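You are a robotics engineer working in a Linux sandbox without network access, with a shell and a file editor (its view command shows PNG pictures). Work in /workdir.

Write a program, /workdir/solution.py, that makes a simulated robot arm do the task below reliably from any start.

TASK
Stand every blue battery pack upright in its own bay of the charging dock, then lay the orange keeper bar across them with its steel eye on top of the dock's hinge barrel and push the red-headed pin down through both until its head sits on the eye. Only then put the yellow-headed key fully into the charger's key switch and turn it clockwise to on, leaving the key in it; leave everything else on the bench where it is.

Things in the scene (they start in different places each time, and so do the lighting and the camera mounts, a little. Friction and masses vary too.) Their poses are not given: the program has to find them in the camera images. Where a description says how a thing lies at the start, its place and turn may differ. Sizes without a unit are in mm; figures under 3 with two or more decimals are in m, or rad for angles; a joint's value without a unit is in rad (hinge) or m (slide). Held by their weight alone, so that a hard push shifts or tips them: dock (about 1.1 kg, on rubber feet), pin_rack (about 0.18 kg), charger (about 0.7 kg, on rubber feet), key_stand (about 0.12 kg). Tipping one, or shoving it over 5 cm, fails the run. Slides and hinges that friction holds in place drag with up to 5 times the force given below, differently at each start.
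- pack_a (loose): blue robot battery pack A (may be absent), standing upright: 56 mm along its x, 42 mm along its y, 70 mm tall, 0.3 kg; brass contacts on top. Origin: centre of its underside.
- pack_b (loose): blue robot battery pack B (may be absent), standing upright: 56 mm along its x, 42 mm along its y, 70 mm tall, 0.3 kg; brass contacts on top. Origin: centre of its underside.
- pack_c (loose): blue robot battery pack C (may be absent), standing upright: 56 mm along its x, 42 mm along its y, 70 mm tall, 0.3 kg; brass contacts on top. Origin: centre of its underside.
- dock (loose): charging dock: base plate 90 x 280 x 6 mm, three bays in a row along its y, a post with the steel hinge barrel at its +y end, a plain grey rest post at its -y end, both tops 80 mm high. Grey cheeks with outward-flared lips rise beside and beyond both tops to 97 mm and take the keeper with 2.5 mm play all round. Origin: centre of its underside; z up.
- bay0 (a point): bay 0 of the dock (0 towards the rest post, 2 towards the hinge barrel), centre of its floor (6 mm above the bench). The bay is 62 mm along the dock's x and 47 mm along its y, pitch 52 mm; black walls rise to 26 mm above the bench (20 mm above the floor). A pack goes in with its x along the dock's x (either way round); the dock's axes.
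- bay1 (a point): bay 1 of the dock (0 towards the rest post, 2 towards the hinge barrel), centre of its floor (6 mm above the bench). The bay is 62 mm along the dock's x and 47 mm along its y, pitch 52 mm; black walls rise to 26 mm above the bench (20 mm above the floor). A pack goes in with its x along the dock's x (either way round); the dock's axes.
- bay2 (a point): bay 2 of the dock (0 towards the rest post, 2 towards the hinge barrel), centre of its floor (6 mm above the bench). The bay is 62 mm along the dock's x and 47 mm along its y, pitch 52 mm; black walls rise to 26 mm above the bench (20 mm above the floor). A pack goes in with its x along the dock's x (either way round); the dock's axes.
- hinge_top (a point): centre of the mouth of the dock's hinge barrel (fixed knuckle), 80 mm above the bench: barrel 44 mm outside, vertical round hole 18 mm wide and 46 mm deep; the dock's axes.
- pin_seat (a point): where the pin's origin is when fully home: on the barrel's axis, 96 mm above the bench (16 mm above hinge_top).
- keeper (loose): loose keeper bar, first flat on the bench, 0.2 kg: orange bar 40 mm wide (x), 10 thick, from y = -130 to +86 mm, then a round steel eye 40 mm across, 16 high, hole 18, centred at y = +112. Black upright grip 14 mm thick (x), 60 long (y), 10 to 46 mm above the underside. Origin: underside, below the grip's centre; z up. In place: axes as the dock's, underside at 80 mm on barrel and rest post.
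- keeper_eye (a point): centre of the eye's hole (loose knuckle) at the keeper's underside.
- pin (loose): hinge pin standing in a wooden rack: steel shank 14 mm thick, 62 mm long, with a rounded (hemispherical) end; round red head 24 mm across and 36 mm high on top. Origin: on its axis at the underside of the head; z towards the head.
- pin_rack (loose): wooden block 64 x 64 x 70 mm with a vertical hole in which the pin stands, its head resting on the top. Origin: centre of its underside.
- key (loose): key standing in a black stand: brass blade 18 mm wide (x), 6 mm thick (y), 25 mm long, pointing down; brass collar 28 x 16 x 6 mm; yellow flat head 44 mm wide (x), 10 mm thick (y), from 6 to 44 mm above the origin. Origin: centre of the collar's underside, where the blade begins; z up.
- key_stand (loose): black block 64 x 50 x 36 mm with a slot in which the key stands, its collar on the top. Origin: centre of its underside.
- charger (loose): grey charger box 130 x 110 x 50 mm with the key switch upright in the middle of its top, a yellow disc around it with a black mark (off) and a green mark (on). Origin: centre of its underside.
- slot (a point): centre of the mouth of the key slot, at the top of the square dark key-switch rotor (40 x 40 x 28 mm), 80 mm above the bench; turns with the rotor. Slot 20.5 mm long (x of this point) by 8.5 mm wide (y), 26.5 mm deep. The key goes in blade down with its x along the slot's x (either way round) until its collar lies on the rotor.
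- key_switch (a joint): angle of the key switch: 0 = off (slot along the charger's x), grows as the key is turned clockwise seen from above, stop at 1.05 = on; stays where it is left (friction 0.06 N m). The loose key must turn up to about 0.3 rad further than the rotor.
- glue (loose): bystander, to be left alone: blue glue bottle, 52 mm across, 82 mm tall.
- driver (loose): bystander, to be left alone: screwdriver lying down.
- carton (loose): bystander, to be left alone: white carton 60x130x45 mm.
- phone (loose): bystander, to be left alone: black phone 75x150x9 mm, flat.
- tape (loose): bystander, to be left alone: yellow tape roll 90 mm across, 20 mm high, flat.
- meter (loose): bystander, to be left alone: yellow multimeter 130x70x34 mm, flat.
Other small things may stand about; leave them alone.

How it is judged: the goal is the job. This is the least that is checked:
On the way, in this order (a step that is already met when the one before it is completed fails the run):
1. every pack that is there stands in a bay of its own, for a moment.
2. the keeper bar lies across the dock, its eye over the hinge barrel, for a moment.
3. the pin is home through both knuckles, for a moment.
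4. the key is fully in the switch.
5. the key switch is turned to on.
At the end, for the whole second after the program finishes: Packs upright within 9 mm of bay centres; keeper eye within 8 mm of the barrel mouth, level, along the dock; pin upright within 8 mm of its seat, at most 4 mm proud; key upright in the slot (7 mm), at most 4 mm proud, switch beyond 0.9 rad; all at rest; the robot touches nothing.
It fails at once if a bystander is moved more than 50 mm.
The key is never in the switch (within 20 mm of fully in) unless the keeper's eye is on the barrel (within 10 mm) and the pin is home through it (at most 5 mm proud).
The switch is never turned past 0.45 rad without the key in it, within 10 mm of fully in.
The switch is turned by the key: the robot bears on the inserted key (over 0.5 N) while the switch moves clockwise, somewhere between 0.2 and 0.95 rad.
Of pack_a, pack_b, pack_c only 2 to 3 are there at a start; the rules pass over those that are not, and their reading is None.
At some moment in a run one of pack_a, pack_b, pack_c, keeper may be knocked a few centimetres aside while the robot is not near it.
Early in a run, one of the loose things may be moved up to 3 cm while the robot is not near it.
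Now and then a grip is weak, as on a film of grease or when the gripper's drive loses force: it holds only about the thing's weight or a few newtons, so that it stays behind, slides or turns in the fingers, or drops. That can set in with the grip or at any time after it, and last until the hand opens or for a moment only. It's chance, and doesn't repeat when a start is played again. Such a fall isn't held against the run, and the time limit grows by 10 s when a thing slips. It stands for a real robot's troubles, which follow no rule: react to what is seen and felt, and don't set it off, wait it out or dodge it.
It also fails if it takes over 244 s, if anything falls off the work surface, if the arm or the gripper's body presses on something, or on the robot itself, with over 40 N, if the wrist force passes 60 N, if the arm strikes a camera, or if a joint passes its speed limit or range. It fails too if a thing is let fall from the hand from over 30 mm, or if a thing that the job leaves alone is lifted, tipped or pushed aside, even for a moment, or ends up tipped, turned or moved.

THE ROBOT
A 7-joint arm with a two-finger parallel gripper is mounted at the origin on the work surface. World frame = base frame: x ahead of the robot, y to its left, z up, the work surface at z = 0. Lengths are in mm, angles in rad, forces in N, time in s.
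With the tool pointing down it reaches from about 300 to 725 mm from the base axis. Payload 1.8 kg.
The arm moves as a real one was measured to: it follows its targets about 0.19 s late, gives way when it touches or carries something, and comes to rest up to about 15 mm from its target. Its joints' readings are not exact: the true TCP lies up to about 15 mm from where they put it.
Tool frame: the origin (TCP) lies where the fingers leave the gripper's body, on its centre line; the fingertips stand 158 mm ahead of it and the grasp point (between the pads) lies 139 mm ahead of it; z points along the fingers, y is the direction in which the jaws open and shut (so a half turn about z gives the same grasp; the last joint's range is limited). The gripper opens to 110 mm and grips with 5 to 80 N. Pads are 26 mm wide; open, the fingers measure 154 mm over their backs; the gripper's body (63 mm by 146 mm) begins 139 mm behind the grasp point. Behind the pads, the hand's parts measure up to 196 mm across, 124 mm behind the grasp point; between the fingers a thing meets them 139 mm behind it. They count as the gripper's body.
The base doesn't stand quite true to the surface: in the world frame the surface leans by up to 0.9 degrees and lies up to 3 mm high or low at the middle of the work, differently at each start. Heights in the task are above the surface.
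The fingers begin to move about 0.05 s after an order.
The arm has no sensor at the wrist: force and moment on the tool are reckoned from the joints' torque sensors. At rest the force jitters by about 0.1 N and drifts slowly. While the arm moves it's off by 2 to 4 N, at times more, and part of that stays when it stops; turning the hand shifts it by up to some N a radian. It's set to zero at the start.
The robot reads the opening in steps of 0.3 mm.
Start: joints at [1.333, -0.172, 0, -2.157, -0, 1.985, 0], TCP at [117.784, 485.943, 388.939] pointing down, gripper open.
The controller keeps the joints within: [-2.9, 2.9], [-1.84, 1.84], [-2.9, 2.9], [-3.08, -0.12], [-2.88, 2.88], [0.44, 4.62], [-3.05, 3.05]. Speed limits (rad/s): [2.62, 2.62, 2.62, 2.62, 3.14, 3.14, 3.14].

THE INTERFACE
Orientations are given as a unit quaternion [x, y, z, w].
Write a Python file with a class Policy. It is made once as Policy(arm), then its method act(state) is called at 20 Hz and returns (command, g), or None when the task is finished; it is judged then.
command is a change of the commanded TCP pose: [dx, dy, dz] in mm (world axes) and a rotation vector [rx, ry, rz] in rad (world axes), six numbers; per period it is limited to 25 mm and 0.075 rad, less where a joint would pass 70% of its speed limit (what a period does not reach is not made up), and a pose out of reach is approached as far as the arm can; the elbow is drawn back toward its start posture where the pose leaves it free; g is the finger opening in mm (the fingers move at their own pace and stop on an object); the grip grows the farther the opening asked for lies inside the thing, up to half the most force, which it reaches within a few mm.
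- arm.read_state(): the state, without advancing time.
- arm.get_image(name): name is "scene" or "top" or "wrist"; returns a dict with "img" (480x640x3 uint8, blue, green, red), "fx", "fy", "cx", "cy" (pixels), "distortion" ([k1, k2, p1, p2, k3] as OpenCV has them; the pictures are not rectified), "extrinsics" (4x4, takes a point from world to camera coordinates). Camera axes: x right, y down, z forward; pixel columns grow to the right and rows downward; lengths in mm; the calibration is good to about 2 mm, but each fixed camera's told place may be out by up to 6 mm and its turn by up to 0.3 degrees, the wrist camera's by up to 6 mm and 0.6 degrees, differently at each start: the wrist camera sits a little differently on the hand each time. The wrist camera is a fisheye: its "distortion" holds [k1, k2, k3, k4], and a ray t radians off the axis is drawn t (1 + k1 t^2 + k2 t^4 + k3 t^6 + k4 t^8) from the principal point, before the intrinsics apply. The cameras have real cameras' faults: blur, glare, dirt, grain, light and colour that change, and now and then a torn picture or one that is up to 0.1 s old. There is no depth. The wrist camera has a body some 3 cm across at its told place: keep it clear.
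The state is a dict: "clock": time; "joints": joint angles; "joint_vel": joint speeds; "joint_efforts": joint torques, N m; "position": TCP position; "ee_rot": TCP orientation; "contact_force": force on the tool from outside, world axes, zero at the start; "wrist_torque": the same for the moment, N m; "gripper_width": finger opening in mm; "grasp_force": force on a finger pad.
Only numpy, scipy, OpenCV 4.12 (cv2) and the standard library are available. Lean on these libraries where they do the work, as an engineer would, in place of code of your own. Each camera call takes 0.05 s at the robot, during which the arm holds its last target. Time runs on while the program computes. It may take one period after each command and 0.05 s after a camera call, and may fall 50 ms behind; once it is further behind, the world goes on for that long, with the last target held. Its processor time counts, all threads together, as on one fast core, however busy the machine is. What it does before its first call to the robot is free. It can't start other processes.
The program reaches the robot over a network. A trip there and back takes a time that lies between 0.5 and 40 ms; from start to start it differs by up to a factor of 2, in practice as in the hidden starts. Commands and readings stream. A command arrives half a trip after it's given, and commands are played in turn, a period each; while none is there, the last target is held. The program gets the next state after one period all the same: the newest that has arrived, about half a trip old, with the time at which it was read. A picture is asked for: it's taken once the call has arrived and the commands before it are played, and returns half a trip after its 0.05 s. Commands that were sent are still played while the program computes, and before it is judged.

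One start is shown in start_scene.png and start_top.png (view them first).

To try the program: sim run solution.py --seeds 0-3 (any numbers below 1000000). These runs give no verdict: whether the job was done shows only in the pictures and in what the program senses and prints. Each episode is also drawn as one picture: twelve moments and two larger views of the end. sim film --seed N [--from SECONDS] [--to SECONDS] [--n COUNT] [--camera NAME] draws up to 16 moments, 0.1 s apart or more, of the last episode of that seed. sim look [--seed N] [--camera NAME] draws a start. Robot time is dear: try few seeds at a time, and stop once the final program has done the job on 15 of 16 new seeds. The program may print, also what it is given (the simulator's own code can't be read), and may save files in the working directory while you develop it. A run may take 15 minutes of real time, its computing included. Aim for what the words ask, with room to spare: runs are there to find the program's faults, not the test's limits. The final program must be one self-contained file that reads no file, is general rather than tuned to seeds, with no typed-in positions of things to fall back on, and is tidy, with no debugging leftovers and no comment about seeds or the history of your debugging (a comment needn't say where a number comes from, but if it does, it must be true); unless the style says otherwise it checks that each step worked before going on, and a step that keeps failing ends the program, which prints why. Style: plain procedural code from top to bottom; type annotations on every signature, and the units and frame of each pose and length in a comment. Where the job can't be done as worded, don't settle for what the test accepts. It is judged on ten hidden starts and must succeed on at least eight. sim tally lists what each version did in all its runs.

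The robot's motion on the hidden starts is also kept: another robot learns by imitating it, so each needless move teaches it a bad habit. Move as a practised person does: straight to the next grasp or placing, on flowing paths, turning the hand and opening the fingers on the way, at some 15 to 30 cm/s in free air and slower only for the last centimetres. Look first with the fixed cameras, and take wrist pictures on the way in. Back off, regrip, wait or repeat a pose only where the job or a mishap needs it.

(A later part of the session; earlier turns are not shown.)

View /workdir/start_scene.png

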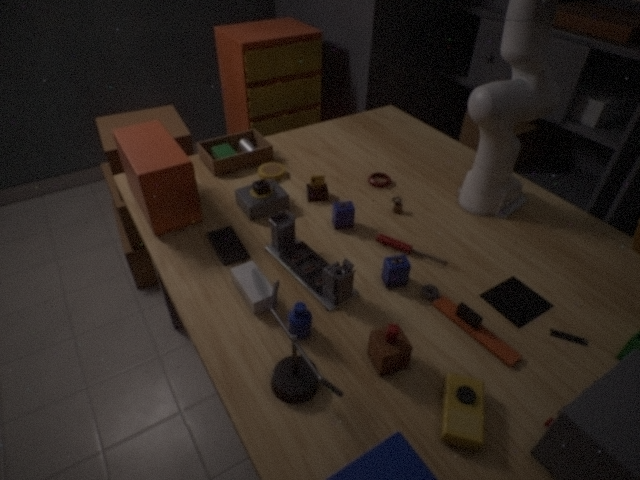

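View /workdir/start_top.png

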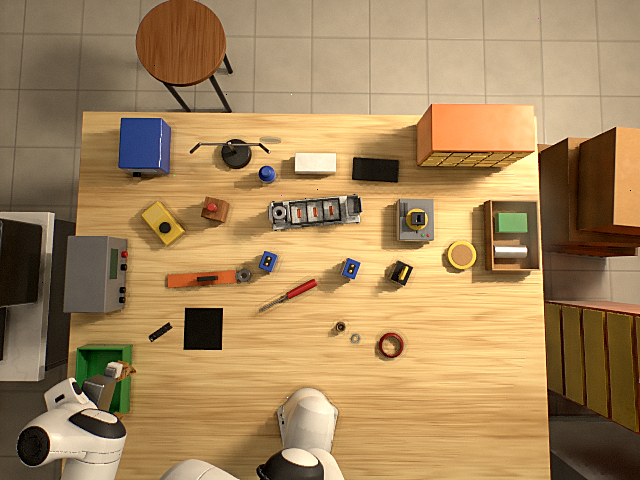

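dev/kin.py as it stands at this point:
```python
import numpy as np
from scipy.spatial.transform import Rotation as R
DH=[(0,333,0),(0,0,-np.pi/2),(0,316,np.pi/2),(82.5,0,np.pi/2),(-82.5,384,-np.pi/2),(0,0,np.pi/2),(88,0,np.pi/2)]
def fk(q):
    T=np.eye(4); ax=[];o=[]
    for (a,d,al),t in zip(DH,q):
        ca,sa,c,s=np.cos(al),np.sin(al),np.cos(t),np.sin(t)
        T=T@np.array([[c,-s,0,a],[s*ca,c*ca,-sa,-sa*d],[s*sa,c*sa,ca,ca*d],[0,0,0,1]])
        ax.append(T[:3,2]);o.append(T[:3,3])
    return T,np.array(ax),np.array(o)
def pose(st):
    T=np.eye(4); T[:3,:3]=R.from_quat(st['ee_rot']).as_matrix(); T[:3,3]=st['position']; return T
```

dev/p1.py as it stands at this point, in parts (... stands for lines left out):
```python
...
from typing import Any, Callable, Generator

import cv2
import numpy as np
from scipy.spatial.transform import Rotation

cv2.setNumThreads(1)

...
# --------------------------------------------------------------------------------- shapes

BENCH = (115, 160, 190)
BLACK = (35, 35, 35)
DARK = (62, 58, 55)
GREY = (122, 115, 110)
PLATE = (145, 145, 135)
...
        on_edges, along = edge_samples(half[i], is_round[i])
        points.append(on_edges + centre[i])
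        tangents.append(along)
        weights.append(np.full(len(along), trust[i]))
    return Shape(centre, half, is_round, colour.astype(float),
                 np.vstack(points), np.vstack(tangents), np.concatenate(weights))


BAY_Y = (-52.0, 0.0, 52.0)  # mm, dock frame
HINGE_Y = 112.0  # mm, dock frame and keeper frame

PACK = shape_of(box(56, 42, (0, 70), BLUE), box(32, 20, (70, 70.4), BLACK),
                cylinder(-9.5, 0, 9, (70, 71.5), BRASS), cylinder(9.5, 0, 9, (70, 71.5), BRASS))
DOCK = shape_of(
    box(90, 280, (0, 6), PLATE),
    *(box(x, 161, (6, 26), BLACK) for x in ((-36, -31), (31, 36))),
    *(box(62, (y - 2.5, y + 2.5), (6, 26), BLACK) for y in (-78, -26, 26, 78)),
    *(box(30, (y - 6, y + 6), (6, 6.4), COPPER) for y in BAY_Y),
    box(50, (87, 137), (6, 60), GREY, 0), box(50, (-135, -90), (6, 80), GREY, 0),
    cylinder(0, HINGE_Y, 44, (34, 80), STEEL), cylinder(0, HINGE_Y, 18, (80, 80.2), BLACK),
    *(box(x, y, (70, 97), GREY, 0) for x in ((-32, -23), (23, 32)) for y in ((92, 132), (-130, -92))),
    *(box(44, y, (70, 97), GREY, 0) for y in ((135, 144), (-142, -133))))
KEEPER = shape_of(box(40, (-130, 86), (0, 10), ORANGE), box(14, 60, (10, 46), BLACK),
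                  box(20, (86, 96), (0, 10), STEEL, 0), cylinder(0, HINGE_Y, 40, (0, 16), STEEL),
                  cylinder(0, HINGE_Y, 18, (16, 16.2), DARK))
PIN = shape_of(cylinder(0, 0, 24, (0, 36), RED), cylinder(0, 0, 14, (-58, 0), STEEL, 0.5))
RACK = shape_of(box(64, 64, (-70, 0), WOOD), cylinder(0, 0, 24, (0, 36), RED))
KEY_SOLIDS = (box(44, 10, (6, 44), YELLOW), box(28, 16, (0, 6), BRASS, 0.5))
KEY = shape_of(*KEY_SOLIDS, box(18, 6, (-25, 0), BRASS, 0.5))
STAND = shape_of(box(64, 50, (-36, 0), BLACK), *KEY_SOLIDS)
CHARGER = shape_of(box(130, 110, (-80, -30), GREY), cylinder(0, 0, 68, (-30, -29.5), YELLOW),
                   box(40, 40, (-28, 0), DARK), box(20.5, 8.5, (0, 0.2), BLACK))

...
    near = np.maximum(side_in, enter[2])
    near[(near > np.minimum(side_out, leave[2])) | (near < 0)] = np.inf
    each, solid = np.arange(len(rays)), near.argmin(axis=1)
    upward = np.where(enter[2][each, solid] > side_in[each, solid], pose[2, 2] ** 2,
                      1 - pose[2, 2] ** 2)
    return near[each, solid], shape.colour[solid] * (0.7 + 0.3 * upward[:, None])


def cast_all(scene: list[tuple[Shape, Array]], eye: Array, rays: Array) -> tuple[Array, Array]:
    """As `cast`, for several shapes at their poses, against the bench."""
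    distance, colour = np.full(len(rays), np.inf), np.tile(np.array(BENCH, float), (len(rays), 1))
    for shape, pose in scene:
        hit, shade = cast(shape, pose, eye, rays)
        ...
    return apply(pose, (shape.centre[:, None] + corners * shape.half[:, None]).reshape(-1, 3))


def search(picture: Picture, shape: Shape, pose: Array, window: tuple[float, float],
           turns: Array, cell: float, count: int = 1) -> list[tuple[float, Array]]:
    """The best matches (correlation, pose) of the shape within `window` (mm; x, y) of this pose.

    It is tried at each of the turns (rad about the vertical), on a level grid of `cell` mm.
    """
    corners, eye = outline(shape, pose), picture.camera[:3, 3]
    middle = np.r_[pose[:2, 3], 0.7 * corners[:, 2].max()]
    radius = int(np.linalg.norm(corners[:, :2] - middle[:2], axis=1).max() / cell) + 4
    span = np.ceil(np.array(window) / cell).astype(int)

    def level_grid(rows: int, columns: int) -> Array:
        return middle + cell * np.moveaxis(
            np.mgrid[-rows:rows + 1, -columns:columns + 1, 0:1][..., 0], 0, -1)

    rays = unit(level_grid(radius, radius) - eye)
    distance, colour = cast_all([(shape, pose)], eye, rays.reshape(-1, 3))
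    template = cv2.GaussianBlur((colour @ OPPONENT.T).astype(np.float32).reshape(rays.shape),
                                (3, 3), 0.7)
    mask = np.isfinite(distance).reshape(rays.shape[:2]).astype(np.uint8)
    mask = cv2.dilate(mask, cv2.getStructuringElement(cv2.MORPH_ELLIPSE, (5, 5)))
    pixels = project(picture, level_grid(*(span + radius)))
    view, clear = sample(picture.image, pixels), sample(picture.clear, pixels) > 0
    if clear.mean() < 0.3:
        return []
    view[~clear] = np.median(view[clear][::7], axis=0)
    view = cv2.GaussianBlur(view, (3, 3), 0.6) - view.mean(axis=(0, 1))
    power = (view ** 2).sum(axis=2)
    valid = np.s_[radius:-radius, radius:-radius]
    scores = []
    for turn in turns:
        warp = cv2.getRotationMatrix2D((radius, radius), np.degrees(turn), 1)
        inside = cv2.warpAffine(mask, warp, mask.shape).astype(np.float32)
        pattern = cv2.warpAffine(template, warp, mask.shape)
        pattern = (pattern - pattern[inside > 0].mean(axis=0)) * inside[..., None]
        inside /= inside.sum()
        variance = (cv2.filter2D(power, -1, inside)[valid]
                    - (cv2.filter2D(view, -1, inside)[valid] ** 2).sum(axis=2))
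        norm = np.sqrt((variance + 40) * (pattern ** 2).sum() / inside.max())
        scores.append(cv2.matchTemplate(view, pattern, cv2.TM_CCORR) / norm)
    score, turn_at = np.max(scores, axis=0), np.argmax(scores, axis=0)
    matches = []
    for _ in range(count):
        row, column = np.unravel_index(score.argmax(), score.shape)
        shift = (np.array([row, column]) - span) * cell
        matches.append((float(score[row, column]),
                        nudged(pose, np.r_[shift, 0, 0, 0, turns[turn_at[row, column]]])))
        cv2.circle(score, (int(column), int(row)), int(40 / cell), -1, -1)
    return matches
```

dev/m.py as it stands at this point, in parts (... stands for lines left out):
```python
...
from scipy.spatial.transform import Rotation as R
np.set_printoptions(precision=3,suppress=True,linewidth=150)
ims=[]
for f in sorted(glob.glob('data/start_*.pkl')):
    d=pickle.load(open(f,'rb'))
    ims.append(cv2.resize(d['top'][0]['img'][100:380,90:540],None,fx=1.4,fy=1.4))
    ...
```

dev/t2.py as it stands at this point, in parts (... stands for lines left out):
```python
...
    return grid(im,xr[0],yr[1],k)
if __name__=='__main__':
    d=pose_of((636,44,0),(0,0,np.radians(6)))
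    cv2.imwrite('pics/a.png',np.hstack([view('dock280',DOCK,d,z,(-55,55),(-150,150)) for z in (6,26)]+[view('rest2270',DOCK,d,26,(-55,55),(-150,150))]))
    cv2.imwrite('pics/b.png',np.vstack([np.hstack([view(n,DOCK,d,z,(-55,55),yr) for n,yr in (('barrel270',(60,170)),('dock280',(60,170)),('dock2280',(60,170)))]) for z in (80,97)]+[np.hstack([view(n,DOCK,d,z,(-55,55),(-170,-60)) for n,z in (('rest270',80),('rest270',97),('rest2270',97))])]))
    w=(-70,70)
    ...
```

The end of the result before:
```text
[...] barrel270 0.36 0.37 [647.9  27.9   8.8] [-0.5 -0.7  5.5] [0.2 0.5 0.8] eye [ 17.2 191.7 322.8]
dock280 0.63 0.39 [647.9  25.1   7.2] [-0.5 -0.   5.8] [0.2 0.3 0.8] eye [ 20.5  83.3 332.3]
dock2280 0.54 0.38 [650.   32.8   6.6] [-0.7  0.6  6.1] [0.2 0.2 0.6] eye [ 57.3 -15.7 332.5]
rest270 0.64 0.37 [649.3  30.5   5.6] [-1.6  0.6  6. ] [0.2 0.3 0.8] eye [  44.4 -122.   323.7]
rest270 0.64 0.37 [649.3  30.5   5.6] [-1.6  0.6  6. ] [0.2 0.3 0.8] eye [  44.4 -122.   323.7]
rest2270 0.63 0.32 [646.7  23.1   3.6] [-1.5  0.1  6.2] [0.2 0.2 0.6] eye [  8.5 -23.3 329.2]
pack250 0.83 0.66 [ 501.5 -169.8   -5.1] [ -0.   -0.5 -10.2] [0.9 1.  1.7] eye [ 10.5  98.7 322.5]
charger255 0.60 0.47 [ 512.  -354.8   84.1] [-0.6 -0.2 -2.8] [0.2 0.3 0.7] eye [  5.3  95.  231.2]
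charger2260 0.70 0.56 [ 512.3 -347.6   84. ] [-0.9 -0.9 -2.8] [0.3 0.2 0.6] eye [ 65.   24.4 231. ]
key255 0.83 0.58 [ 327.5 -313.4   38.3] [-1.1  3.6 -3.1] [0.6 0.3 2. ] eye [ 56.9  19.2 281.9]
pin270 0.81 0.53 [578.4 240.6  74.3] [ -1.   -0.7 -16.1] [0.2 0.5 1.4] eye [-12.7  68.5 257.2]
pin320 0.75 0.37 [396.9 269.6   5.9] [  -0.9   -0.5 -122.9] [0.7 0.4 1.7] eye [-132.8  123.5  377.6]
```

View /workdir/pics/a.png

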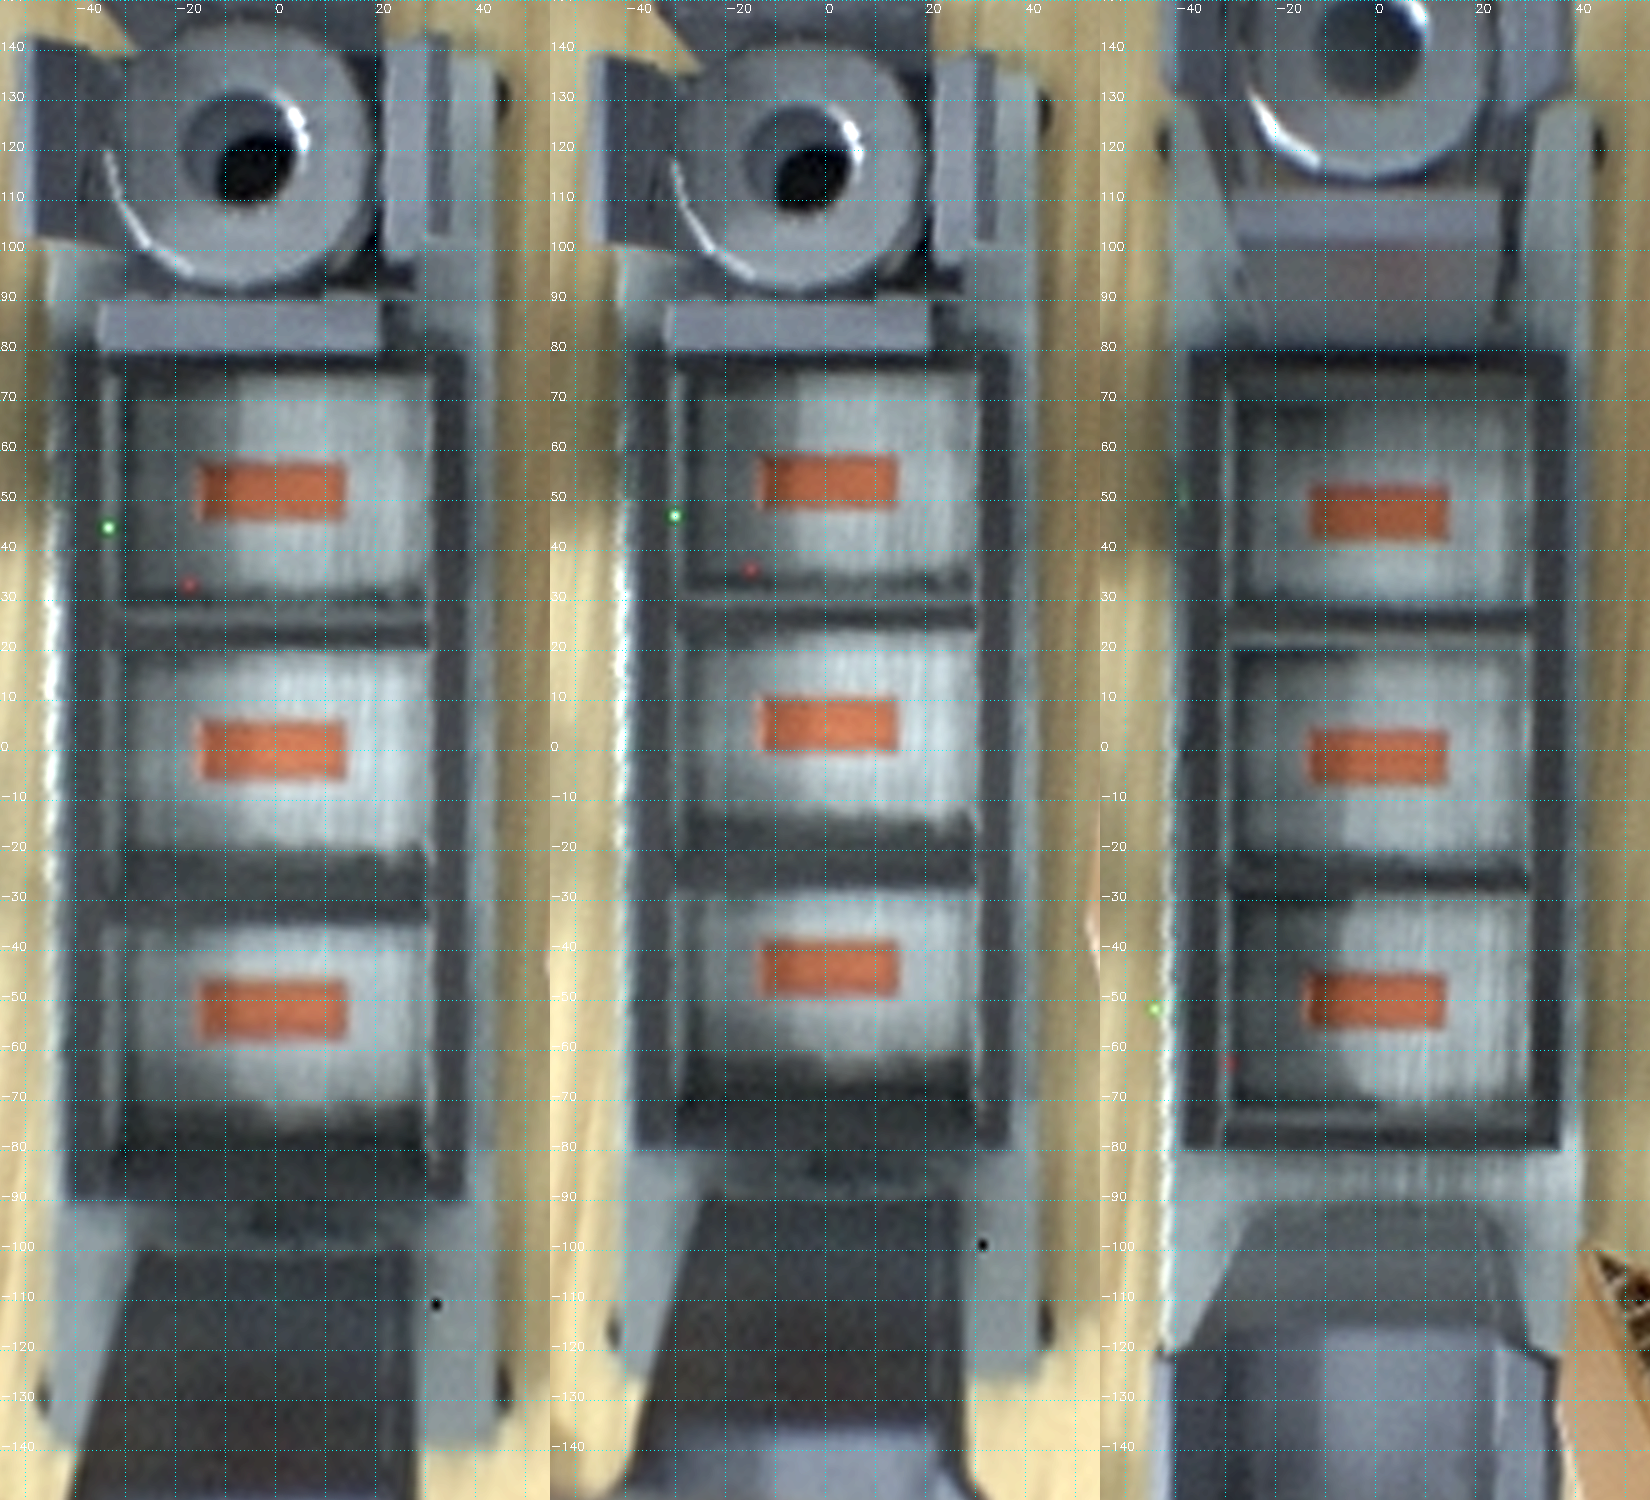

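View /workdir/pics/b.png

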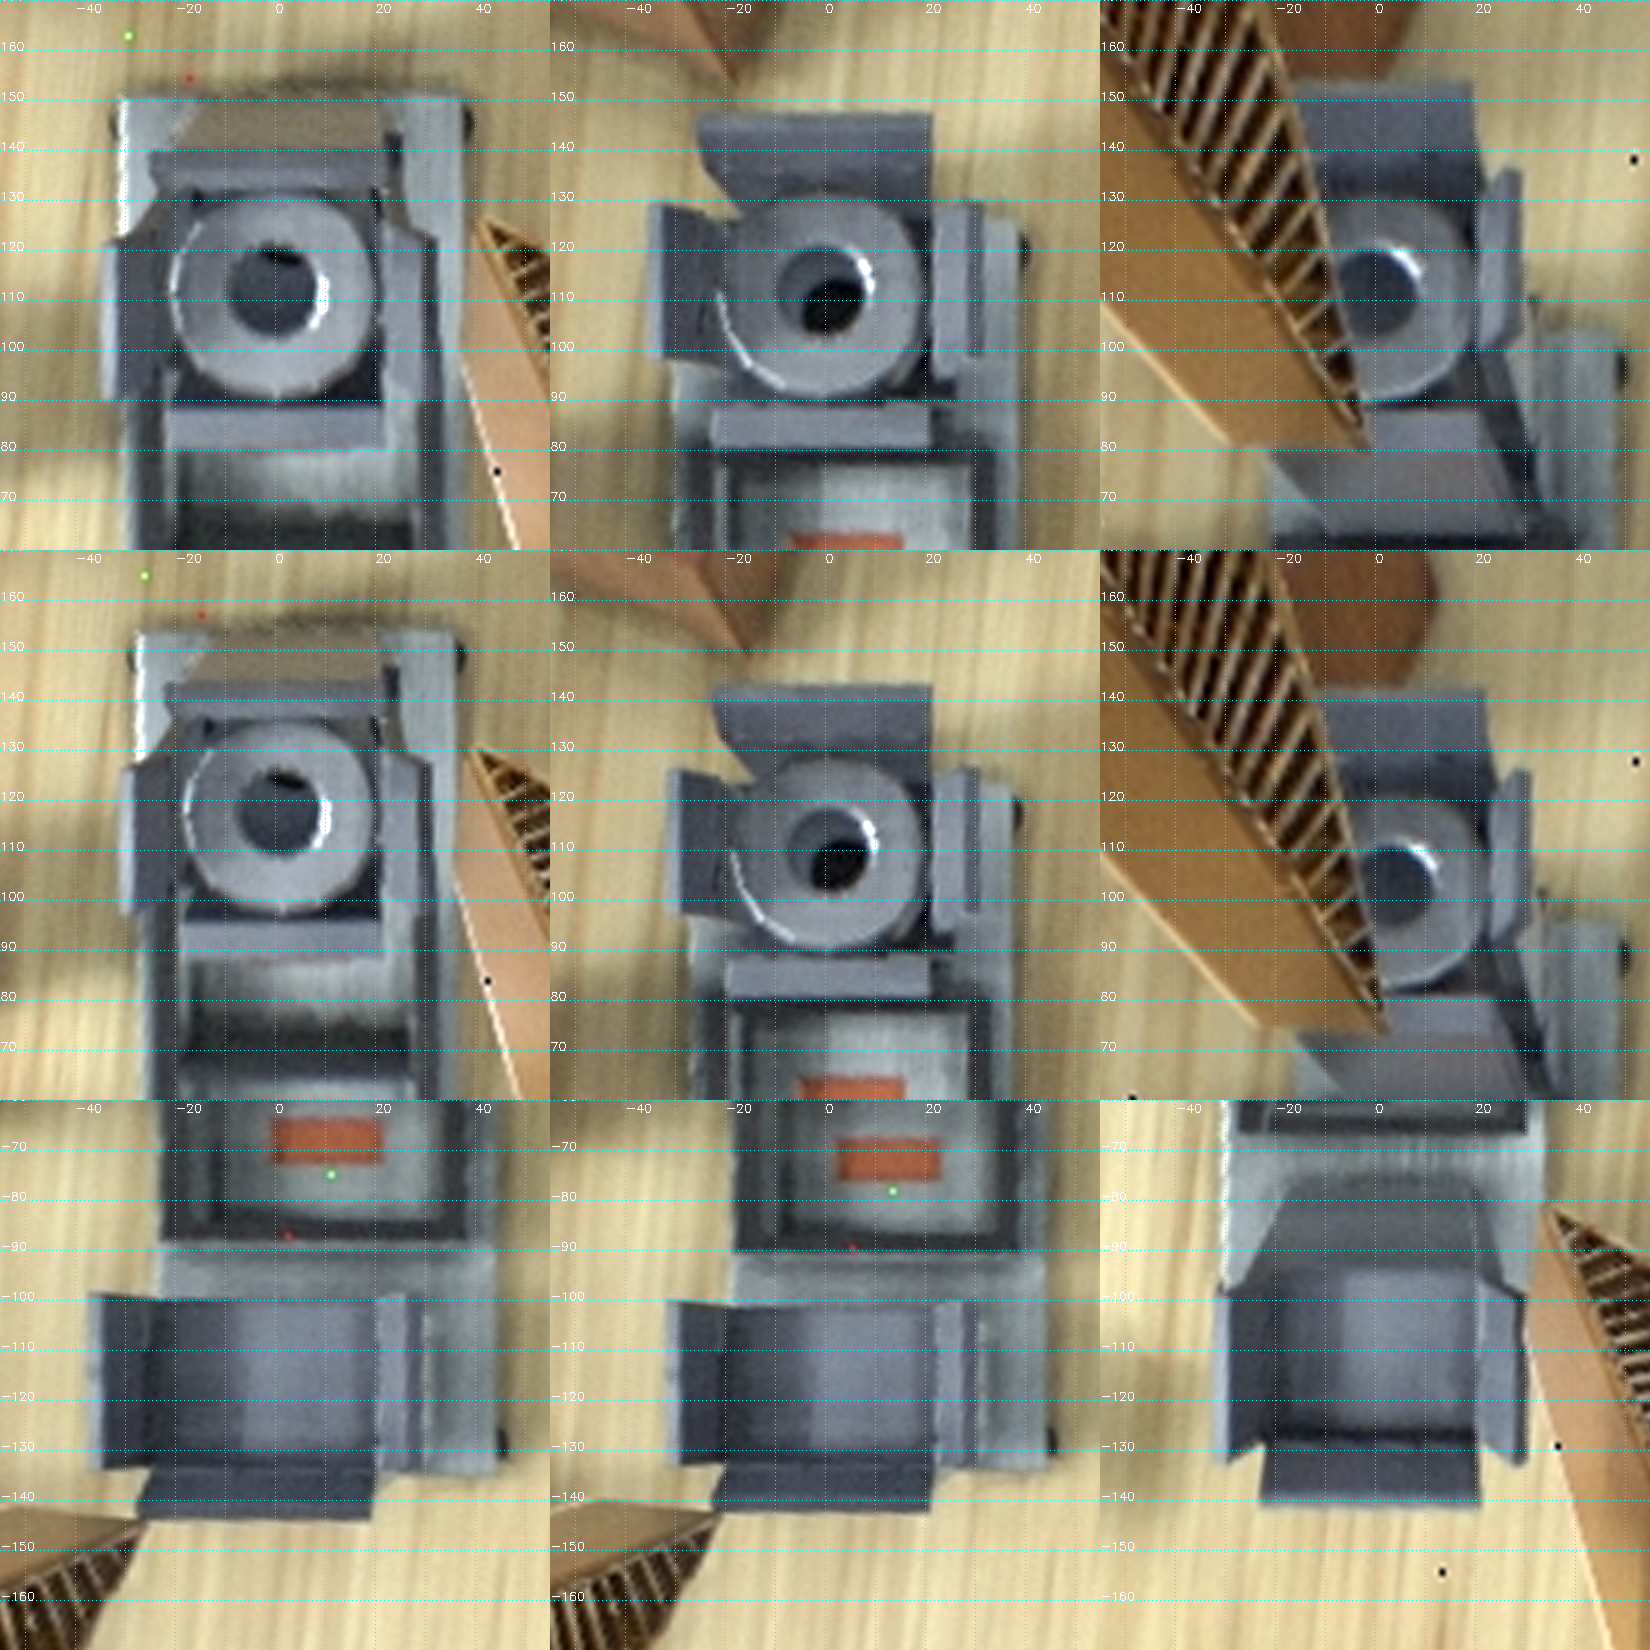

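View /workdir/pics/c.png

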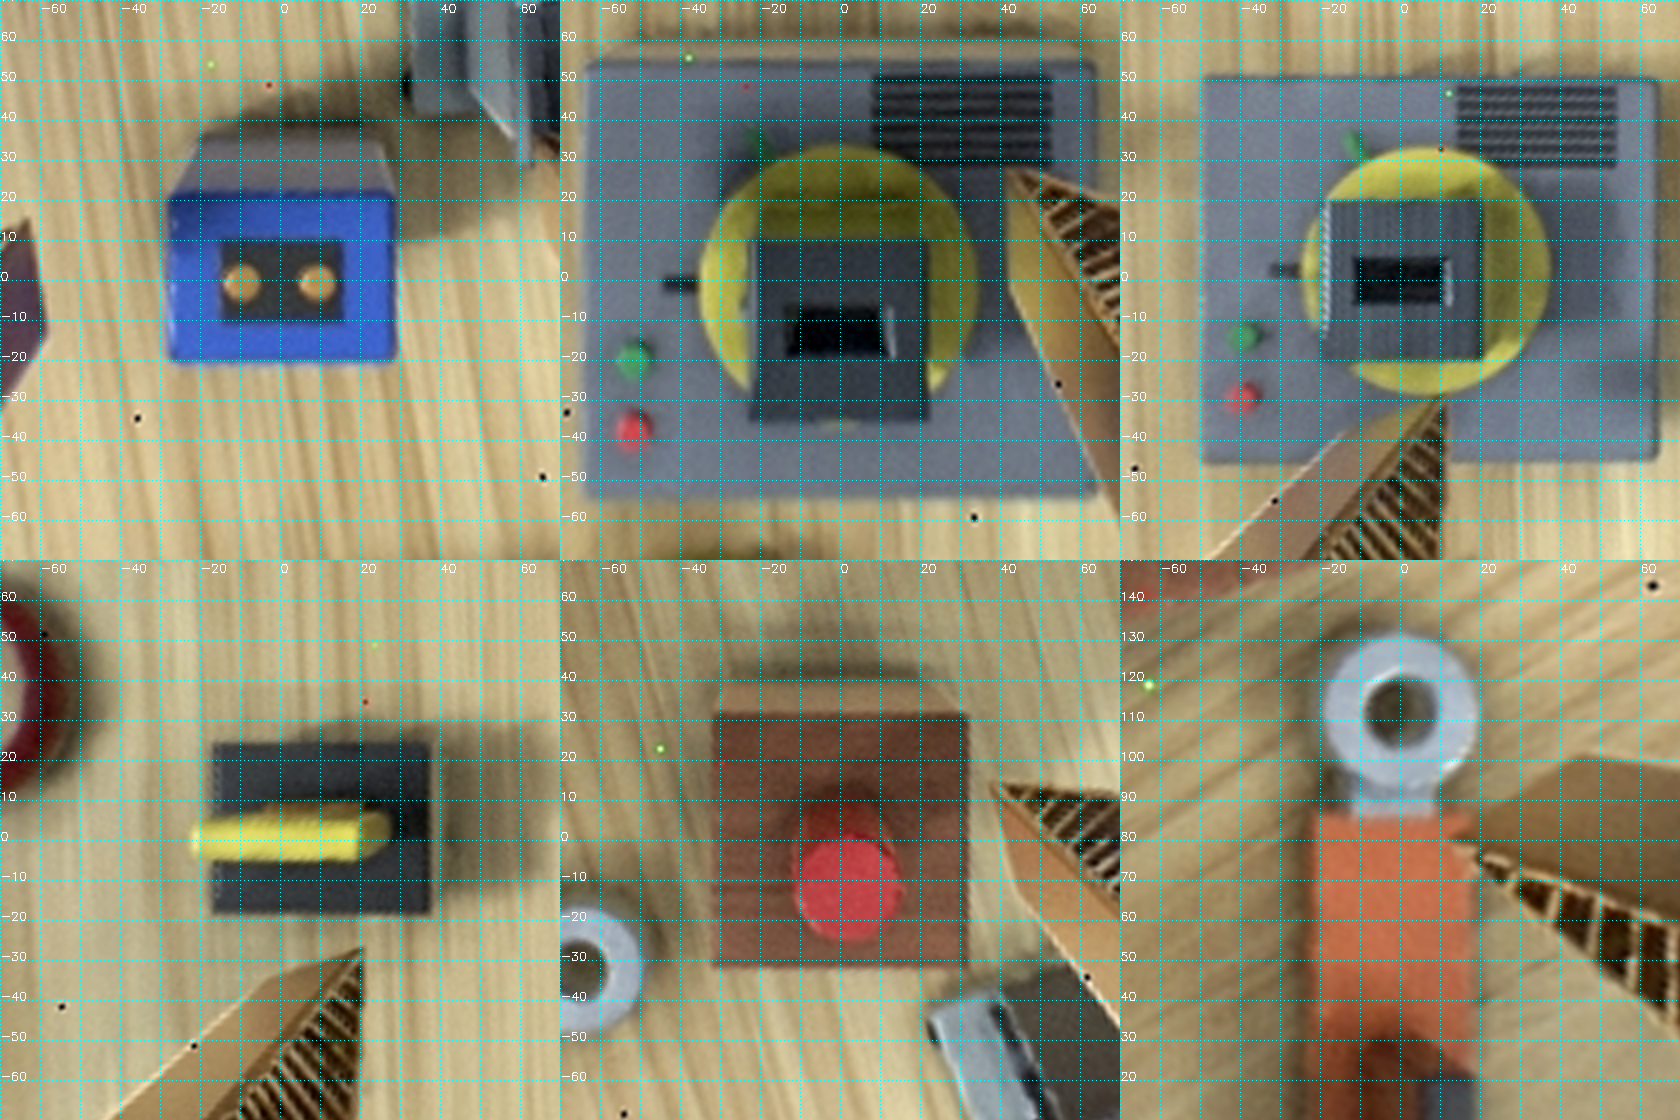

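```bash
cd /workdir; export OMP_NUM_THREADS=1 OPENBLAS_NUM_THREADS=1; python3 - <<'E'
s=open('dev/p1.py').read()
a=s.index('DOCK = shape_of('); b=s.index('KEEPER = ')
s=s[:a]+'''DOCK = shape_of(
    box(90, 280, (0, 6), PLATE),
    *(box(x, 161, (6, 26), DARK) for x in ((-38, -31), (31, 38))),
    *(box(62, (y - 2.5, y + 2.5), (6, 26), DARK, 0.4) for y in (-78, -26, 26, 78)),
    *(box(30, (y - 6, y + 6), (6, 6.4), COPPER, 2) for y in BAY_Y),
    box(50, (88, 137), (6, 60), DARK, 0), box(44, (80.5, 88.5), (26, 79), GREY, 0.5),
    cylinder(0, HINGE_Y, 43, (60, 80), STEEL), cylinder(0, HINGE_Y, 19, (80, 80.2), DARK, 2),
    box(54, (-132, -95), (6, 80), GREY, 0.3),
    *(box(x, y, (6, 90), GREY, 0) for x in ((-27, -22.5), (22.5, 27)) for y in CHEEK_Y),
    *(box(x, y, (95.2, 97), GREY) for x in ((-32, -24), (24, 32)) for y in CHEEK_Y),
    *(box(44, y, (6, 90), GREY, 0) for y in ((134.5, 139), (-137, -132.5))),
    *(box(44, y, (95.2, 97), GREY) for y in ((136, 143.5), (-141.5, -134))))
'''+s[b:]
s=s.replace('''HINGE_Y = 112.0  # mm, dock frame and keeper frame
''','''HINGE_Y = 112.0  # mm, dock frame and keeper frame
CHEEK_Y = ((97.0, 127.0), (-132.0, -100.0))  # mm, dock frame
''')
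a=s.index('CHARGER = shape_of('); b=s.index('\n\ndef cast(')
s=s[:a]+'''CHARGER = shape_of(box(130, 110, (-80, -30), GREY), cylinder(0, 0, 69, (-30, -29.5), YELLOW),
                   box((8, 52), (29, 51), (-30, -29.8), DARK, 0.3),
                   box(40, 40, (-28, 0), DARK, 2), box(23.5, 11.5, (0, 0.2), SHADOW, 3))
'''+s[b:]
s=s.replace('BLACK = (35, 35, 35)\n','SHADOW = (10, 10, 10)\nBLACK = (40, 38, 36)\n').replace('DARK = (62, 58, 55)','DARK = (66, 61, 57)')
a=s.index('    upward = np.where('); b=s.index('\n\ndef cast_all')
s=s[:a]+'''    axis = np.argmax([along[each, solid] for along in enter], axis=0)
    axis = np.where(enter[2][each, solid] > side_in[each, solid], 2, np.minimum(axis, 1))
    upward = pose[2, axis, None] ** 2
    gloss = (1 - np.abs(rays[each, axis, None])) ** 3  # a face seen aslant mirrors the bench
    return near[each, solid], (shape.colour[solid] * (1 - gloss) + gloss * BENCH) * (0.7 + 0.3 * upward)
'''+s[b:]
s=s.replace('import numpy as np\n','import numpy as np\nfrom scipy import fft\n')
s=s.replace('''        weights.append(np.full(len(along), trust[i]))
''','''        weights.append(np.where(on_edges[:, 2] > 0.999 * half[i, 2], 1, 0.5) * trust[i])
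''')
a=s.index('def search(')
s=s[:a]+'''def search(picture: Picture, shape: Shape, pose: Array, window: tuple[float, float],
           turns: Array, cell: float, count: int = 1) -> list[tuple[float, Array]]:
    """The best matches (correlation, pose) of the shape within `window` (mm; x, y) of this pose.

    It is tried at each of the turns (rad about the vertical), on a level grid of `cell` mm.
    """
    eye = picture.camera[:3, 3]
    poses = [nudged(pose, (0, 0, 0, 0, 0, turn)) for turn in turns]
    corners = np.vstack([outline(shape, turned) for turned in poses])
    level = 0.7 * corners[:, 2].max()
    seen = (eye + (corners - eye) * (level - eye[2]) / (corners[:, 2:] - eye[2]))[:, :2]
    low, size = seen.min(axis=0) - 2 * cell, (np.ptp(seen, axis=0) / cell).astype(int) + 6
    span = np.ceil(np.array(window) / cell).astype(int)
    places = np.moveaxis(np.mgrid[:size[0] + 2 * span[0], :size[1] + 2 * span[1], :1][..., 0], 0, -1)
    places = (places - np.r_[span, 0]) * cell + np.r_[low, level]
    pixels = project(picture, places)
    clear = sample(picture.clear, pixels) > 0
    if clear.mean() < 0.3:
        return []
    view = sum(sample(picture.image, project(picture, places + cell * np.array(corner)))
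               for corner in ((0.3, 0.3, 0), (0.3, -0.3, 0), (-0.3, 0.3, 0), (-0.3, -0.3, 0))) / 4
    view = (view - np.median(view[clear][::5], axis=0)) * clear[..., None]
    padded = [fft.next_fast_len(n, True) for n in clear.shape]
    spectra = fft.rfft2(np.array([*np.moveaxis(view, 2, 0), (view ** 2).sum(axis=2)]), padded)
    rays = unit(places[span[0]:span[0] + size[0], span[1]:span[1] + size[1]] - eye).reshape(-1, 3)
    scores = []
    for turned in poses:
        distance, colour = cast_all([(shape, turned)], eye, rays)
        inside = cv2.dilate(np.isfinite(distance).reshape(size).astype(np.float32),
                            cv2.getStructuringElement(cv2.MORPH_ELLIPSE, (5, 5)))
        pattern = np.array([cv2.GaussianBlur(layer.reshape(size), (3, 3), 0.6)
                            for layer in OPPONENT @ colour.T.astype(np.float32)])
        pattern = (pattern - pattern[:, inside > 0].mean(axis=1)[:, None, None]) * inside
        kernels = fft.rfft2(np.array([*pattern, inside]) / inside.sum(), padded).conj()
        sums = fft.irfft2(np.array([(spectra[:3] * kernels[:3]).sum(axis=0), *spectra * kernels[3]]),
                          padded)[:, :2 * span[0] + 1, :2 * span[1] + 1]
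        variance = sums[4] - (sums[1:4] ** 2).sum(axis=0) + 30
        scores.append(sums[0] / np.sqrt(variance * (pattern ** 2).sum() / inside.sum()))
    score, turn_at = np.max(scores, axis=0), np.argmax(scores, axis=0)
    matches = []
    for _ in range(count):
        row, column = np.unravel_index(score.argmax(), score.shape)
        shift = (np.array([row, column]) - span) * cell
        matches.append((float(score[row, column]),
                        nudged(poses[turn_at[row, column]], np.r_[shift, 0, 0, 0, 0])))
        cv2.circle(score, (int(column), int(row)), int(40 / cell), -1, -1)
    return matches


# ------------------------------------------------------------------- the hand in the picture

# A finger seen along the tool's x: (distance from its pad's face, z), mm, tool frame.
FINGER_OUTLINE = np.array([(0.6, 158), (8, 143), (17, 122), (25, 101), (31, 82)])
FINGER_HULL = np.array([(0, 159), (18, 124), (41, 76), (47, 15), (0, 15)])
PAD_HALF = 13.0  # mm, tool x


def hide_hand(picture: Picture, hand: Array, opening: float) -> None:
    """Mark the pixels that the fingers and the gripper's body cover; `hand` is the TCP's pose."""
    for side in (-1, 1):
        hull = [(x, side * (opening / 2 + y), z) for y, z in FINGER_HULL for x in (-PAD_HALF, PAD_HALF)]
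        hull = cv2.convexHull(np.rint(project(picture, apply(hand, hull))).astype(np.int32))
        cv2.fillConvexPoly(picture.clear, hull, 0)
        cv2.polylines(picture.clear, [hull], True, 0, 4)
    rim = project(picture, apply(hand, [(34, y, -12) for y in range(-90, 91, 15)]))
    body = np.vstack([rim, (640, rim[-1, 1]), (640, 480), (0, 480), (0, rim[0, 1])])
    cv2.fillPoly(picture.clear, [body.astype(np.int32)], 0)


def finger_edges(eye: Array, opening: float) -> Edges:
    """The outline of the open fingers against the bench, seen from the eye; tool frame."""
    points, across = [], []
    for side in (-1, 1):
        back = [(PAD_HALF, side * (opening / 2 + y), z) for y, z in FINGER_OUTLINE[::-1]]
        pad = [(x, side * opening / 2, z) for x, z in ((PAD_HALF, 158), (-PAD_HALF, 158), (-PAD_HALF, 65))]
        for line in (np.array(back), np.array(pad)):
            for start, end in zip(line, line[1:]):
                count = int(np.linalg.norm((end - start) * (1, 1, 0.4)) / 1.2)
                on_edge = start + np.outer((np.arange(count) + 0.5) / count, end - start)
                points.append(on_edge)
                across.append(side * unit(np.cross(end - start, on_edge - eye)))
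    points = np.vstack(points)
    contrast = np.tile(OPPONENT @ np.subtract(FINGER, BENCH), (len(points), 1))
    return Edges(points, np.vstack(across), contrast, np.ones(len(points)))


def wrist_mount(shot: dict, told: Array, opening: float) -> tuple[Array, float]:
    """The wrist camera's pose in the tool frame, from the fingers; and the share of them found."""
    picture = picture_of(shot, told)
    for reach in (12, 4, 3):
        eye = picture.camera[:3, 3]
        change, _, share = fit_edges(picture, finger_edges(eye, opening), eye,
                                     np.array([4, 4, 4, 0.004, 0.004, 0.004]), reach)
        picture.camera = pose_of(eye) @ np.linalg.inv(pose_of(change[:3], change[3:])) @ pose_of(-eye) @ picture.camera
    return picture.camera, share
'''
open('dev/p1.py','w').write(s)
E
cat > dev/t3.py <<'E'
import sys,pickle,glob,time; sys.path.insert(0,'dev')
from p1 import *
from kin import pose
np.set_printoptions(precision=2,suppress=True,linewidth=170)
ims=[];D=[]
for f in sorted(glob.glob('data/start_*.pkl')):
    d=pickle.load(open(f,'rb')); told=np.linalg.inv(d['wrist'][0]['extrinsics']@pose(d['state']))
    o=[]
    for sh in d['wrist'][:2]:
        m,share=wrist_mount(sh,told,110); df=difference(told,m); o.append(np.r_[df[:3],np.degrees(df[3:]),share])
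    print(*o); D.append(o[0])
    pic=picture_of(sh,m); e=finger_edges(m[:3,3],110); hide_hand(pic,np.eye(4),110)
    im=sh['img'].copy(); im[(pic.clear>0)&(cv2.erode(pic.clear,np.ones((2,2)))==0)]=(255,0,0)
    im=cv2.resize(im[235:375,150:440],None,fx=3,fy=3,interpolation=cv2.INTER_CUBIC)
    for p,q in zip(project(pic,e.points),project(pic,e.points+e.across)):
        p=((p-(150,235)+.5)*3).astype(int); cv2.circle(im,tuple(map(int,p)),1,(0,255,0))
    ims.append(im)
print(np.mean(D,0),np.std(D,0))
cv2.imwrite('pics/a.png',np.vstack([np.hstack(ims[i:i+2]) for i in range(0,8,2)]))
print(e.across[[0,30,45,60,-1]])
E
python3 dev/t3.py; python3 dev/t2.py
```

View /workdir/pics/b.png

```text
[-0.85  5.21  7.    0.42  0.63 -0.11  0.61] [-0.78  5.19  7.04  0.42  0.61 -0.11  0.61]
[1.58 0.44 4.16 0.12 0.23 0.28 0.74] [1.43 0.2  4.13 0.06 0.28 0.27 0.74]
[ 2.35  1.19  1.53  0.54  0.32 -0.36  0.71] [ 2.35  1.18  1.52  0.54  0.32 -0.37  0.71]
[-2.1   2.35  5.74  0.25  0.32  0.17  0.64] [-1.85  2.69  5.6   0.34  0.25  0.17  0.64]
[-6.57 -0.78  3.19  0.38  0.32 -0.52  0.69] [-6.58 -0.8   3.2   0.38  0.33 -0.52  0.69]
[-2.8   3.58 -1.8   0.55  0.17  0.42  0.73] [-2.82  3.58 -1.83  0.55  0.17  0.42  0.71]
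[-1.14  0.76  7.08  0.35  0.27  0.11  0.62] [-1.02  0.74  7.13  0.35  0.23  0.09  0.63]
[-1.74  4.38  3.79  0.44  0.41  0.33  0.77] [-1.75  4.35  3.78  0.43  0.41  0.33  0.77]
[-0.69  3.87  3.61  0.54  0.45 -0.48  0.79] [-0.69  3.89  3.62  0.54  0.46 -0.48  0.79]
[-1.27 -1.12  4.32  0.25  0.05 -0.13  0.7 ] [-1.16 -1.13  4.34  0.26  0.02 -0.16  0.71]
[ 1.18  4.9  -0.39 -0.02  0.34  0.06  0.78] [ 1.2   4.88 -0.39 -0.02  0.34  0.06  0.78]
[2.39 0.35 4.74 0.3  0.21 0.04 0.73] [2.41 0.35 4.68 0.3  0.2  0.04 0.73]
[-1.92  3.52  1.18  0.06  0.12  0.04  0.66] [-1.88  3.55  1.17  0.06  0.11  0.04  0.66]
[-1.03 -1.55  5.66  0.39  0.05 -0.29  0.71] [-1.02 -1.55  5.65  0.39  0.05 -0.29  0.71]
[ 0.6  -0.92  3.48 -0.07  0.32 -0.19  0.64] [ 0.65 -0.8   3.56 -0.05  0.3  -0.17  0.64]
[-3.25  4.61  6.16 -0.31  0.67 -0.36  0.78] [-3.26  4.62  6.14 -0.31  0.67 -0.35  0.78]
[-0.95  1.92  3.72  0.26  0.31 -0.06  0.71] [2.22 2.31 2.45 0.24 0.17 0.28 0.06]
[[-0.94  0.33 -0.1 ]
 [-0.95  0.28 -0.14]
 [-0.   -0.94 -0.33]
 [ 0.69 -0.72 -0.  ]
 [ 0.39  0.92  0.  ]]
dock280 0.66 0.53 [647.6  24.9   6.2] [-0.8 -0.7  5.6] [0.1 0.2 0.6] eye [ 24.4  82.2 333.4]
dock280 0.66 0.53 [647.6  24.9   6.2] [-0.8 -0.7  5.6] [0.1 0.2 0.6] eye [ 24.4  82.2 333.4]
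rest2270 0.64 0.44 [646.7  23.2   3. ] [-1.  -0.2  5.8] [0.1 0.1 0.4] eye [ 10.  -20.7 329.9]
barrel270 0.37 0.50 [647.9  27.3   7.9] [-0.7 -1.   5.5] [0.2 0.4 0.6] eye [ 19.  191.1 324.3]
dock280 0.66 0.53 [647.6  24.9   6.2] [-0.8 -0.7  5.6] [0.1 0.2 0.6] eye [ 24.4  82.2 333.4]
dock2280 0.56 0.44 [649.9  32.8   5.2] [-0.4 -0.2  6. ] [0.2 0.1 0.4] eye [ 62.1 -14.1 333.1]
barrel270 0.37 0.50 [647.9  27.3   7.9] [-0.7 -1.   5.5] [0.2 0.4 0.6] eye [ 19.  191.1 324.3]
dock280 0.66 0.53 [647.6  24.9   6.2] [-0.8 -0.7  5.6] [0.1 0.2 0.6] eye [ 24.4  82.2 333.4]
dock2280 0.56 0.44 [649.9  32.8   5.2] [-0.4 -0.2  6. ] [0.2 0.1 0.4] eye [ 62.1 -14.1 333.1]
rest270 0.67 0.45 [648.9  31.    3.9] [-0.7 -0.1  6. ] [0.2 0.3 0.6] eye [  48.9 -117.2  326.8]
rest270 0.67 0.45 [648.9  31.    3.9] [-0.7 -0.1  6. ] [0.2 0.3 0.6] eye [  48.9 -117.2  326.8]
rest2270 0.64 0.44 [646.7  23.2   3. ] [-1.  -0.2  5.8] [0.1 0.1 0.4] eye [ 10.  -20.7 329.9]
pack250 0.87 0.72 [ 501.5 -169.1   -3.6] [ -0.1  -0.4 -10.2] [1.  1.2 1.7] eye [  9.9  97.7 321.2]
charger255 0.65 0.52 [ 511.9 -355.7   82.7] [-0.7  0.1 -2.9] [0.2 0.3 0.7] eye [  4.1  95.4 232.8]
charger2260 0.75 0.60 [ 512.1 -347.7   84. ] [-0.9 -0.9 -2.8] [0.2 0.2 0.5] eye [ 64.8  24.4 231.1]
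key255 0.85 0.68 [ 330.3 -312.9   44.7] [-1.3 -0.6 -2.8] [0.5 0.2 1.8] eye [ 74.4  17.6 270.8]
pin270 0.81 0.65 [578.4 240.6  74.4] [ -0.7  -1.  -16. ] [0.2 0.5 1.4] eye [-11.5  69.6 257. ]
pin320 0.76 0.44 [396.7 269.4   5.4] [  -1.2   -0.6 -123. ] [0.7 0.4 1.7] eye [-132.6  121.9  378.7]
```

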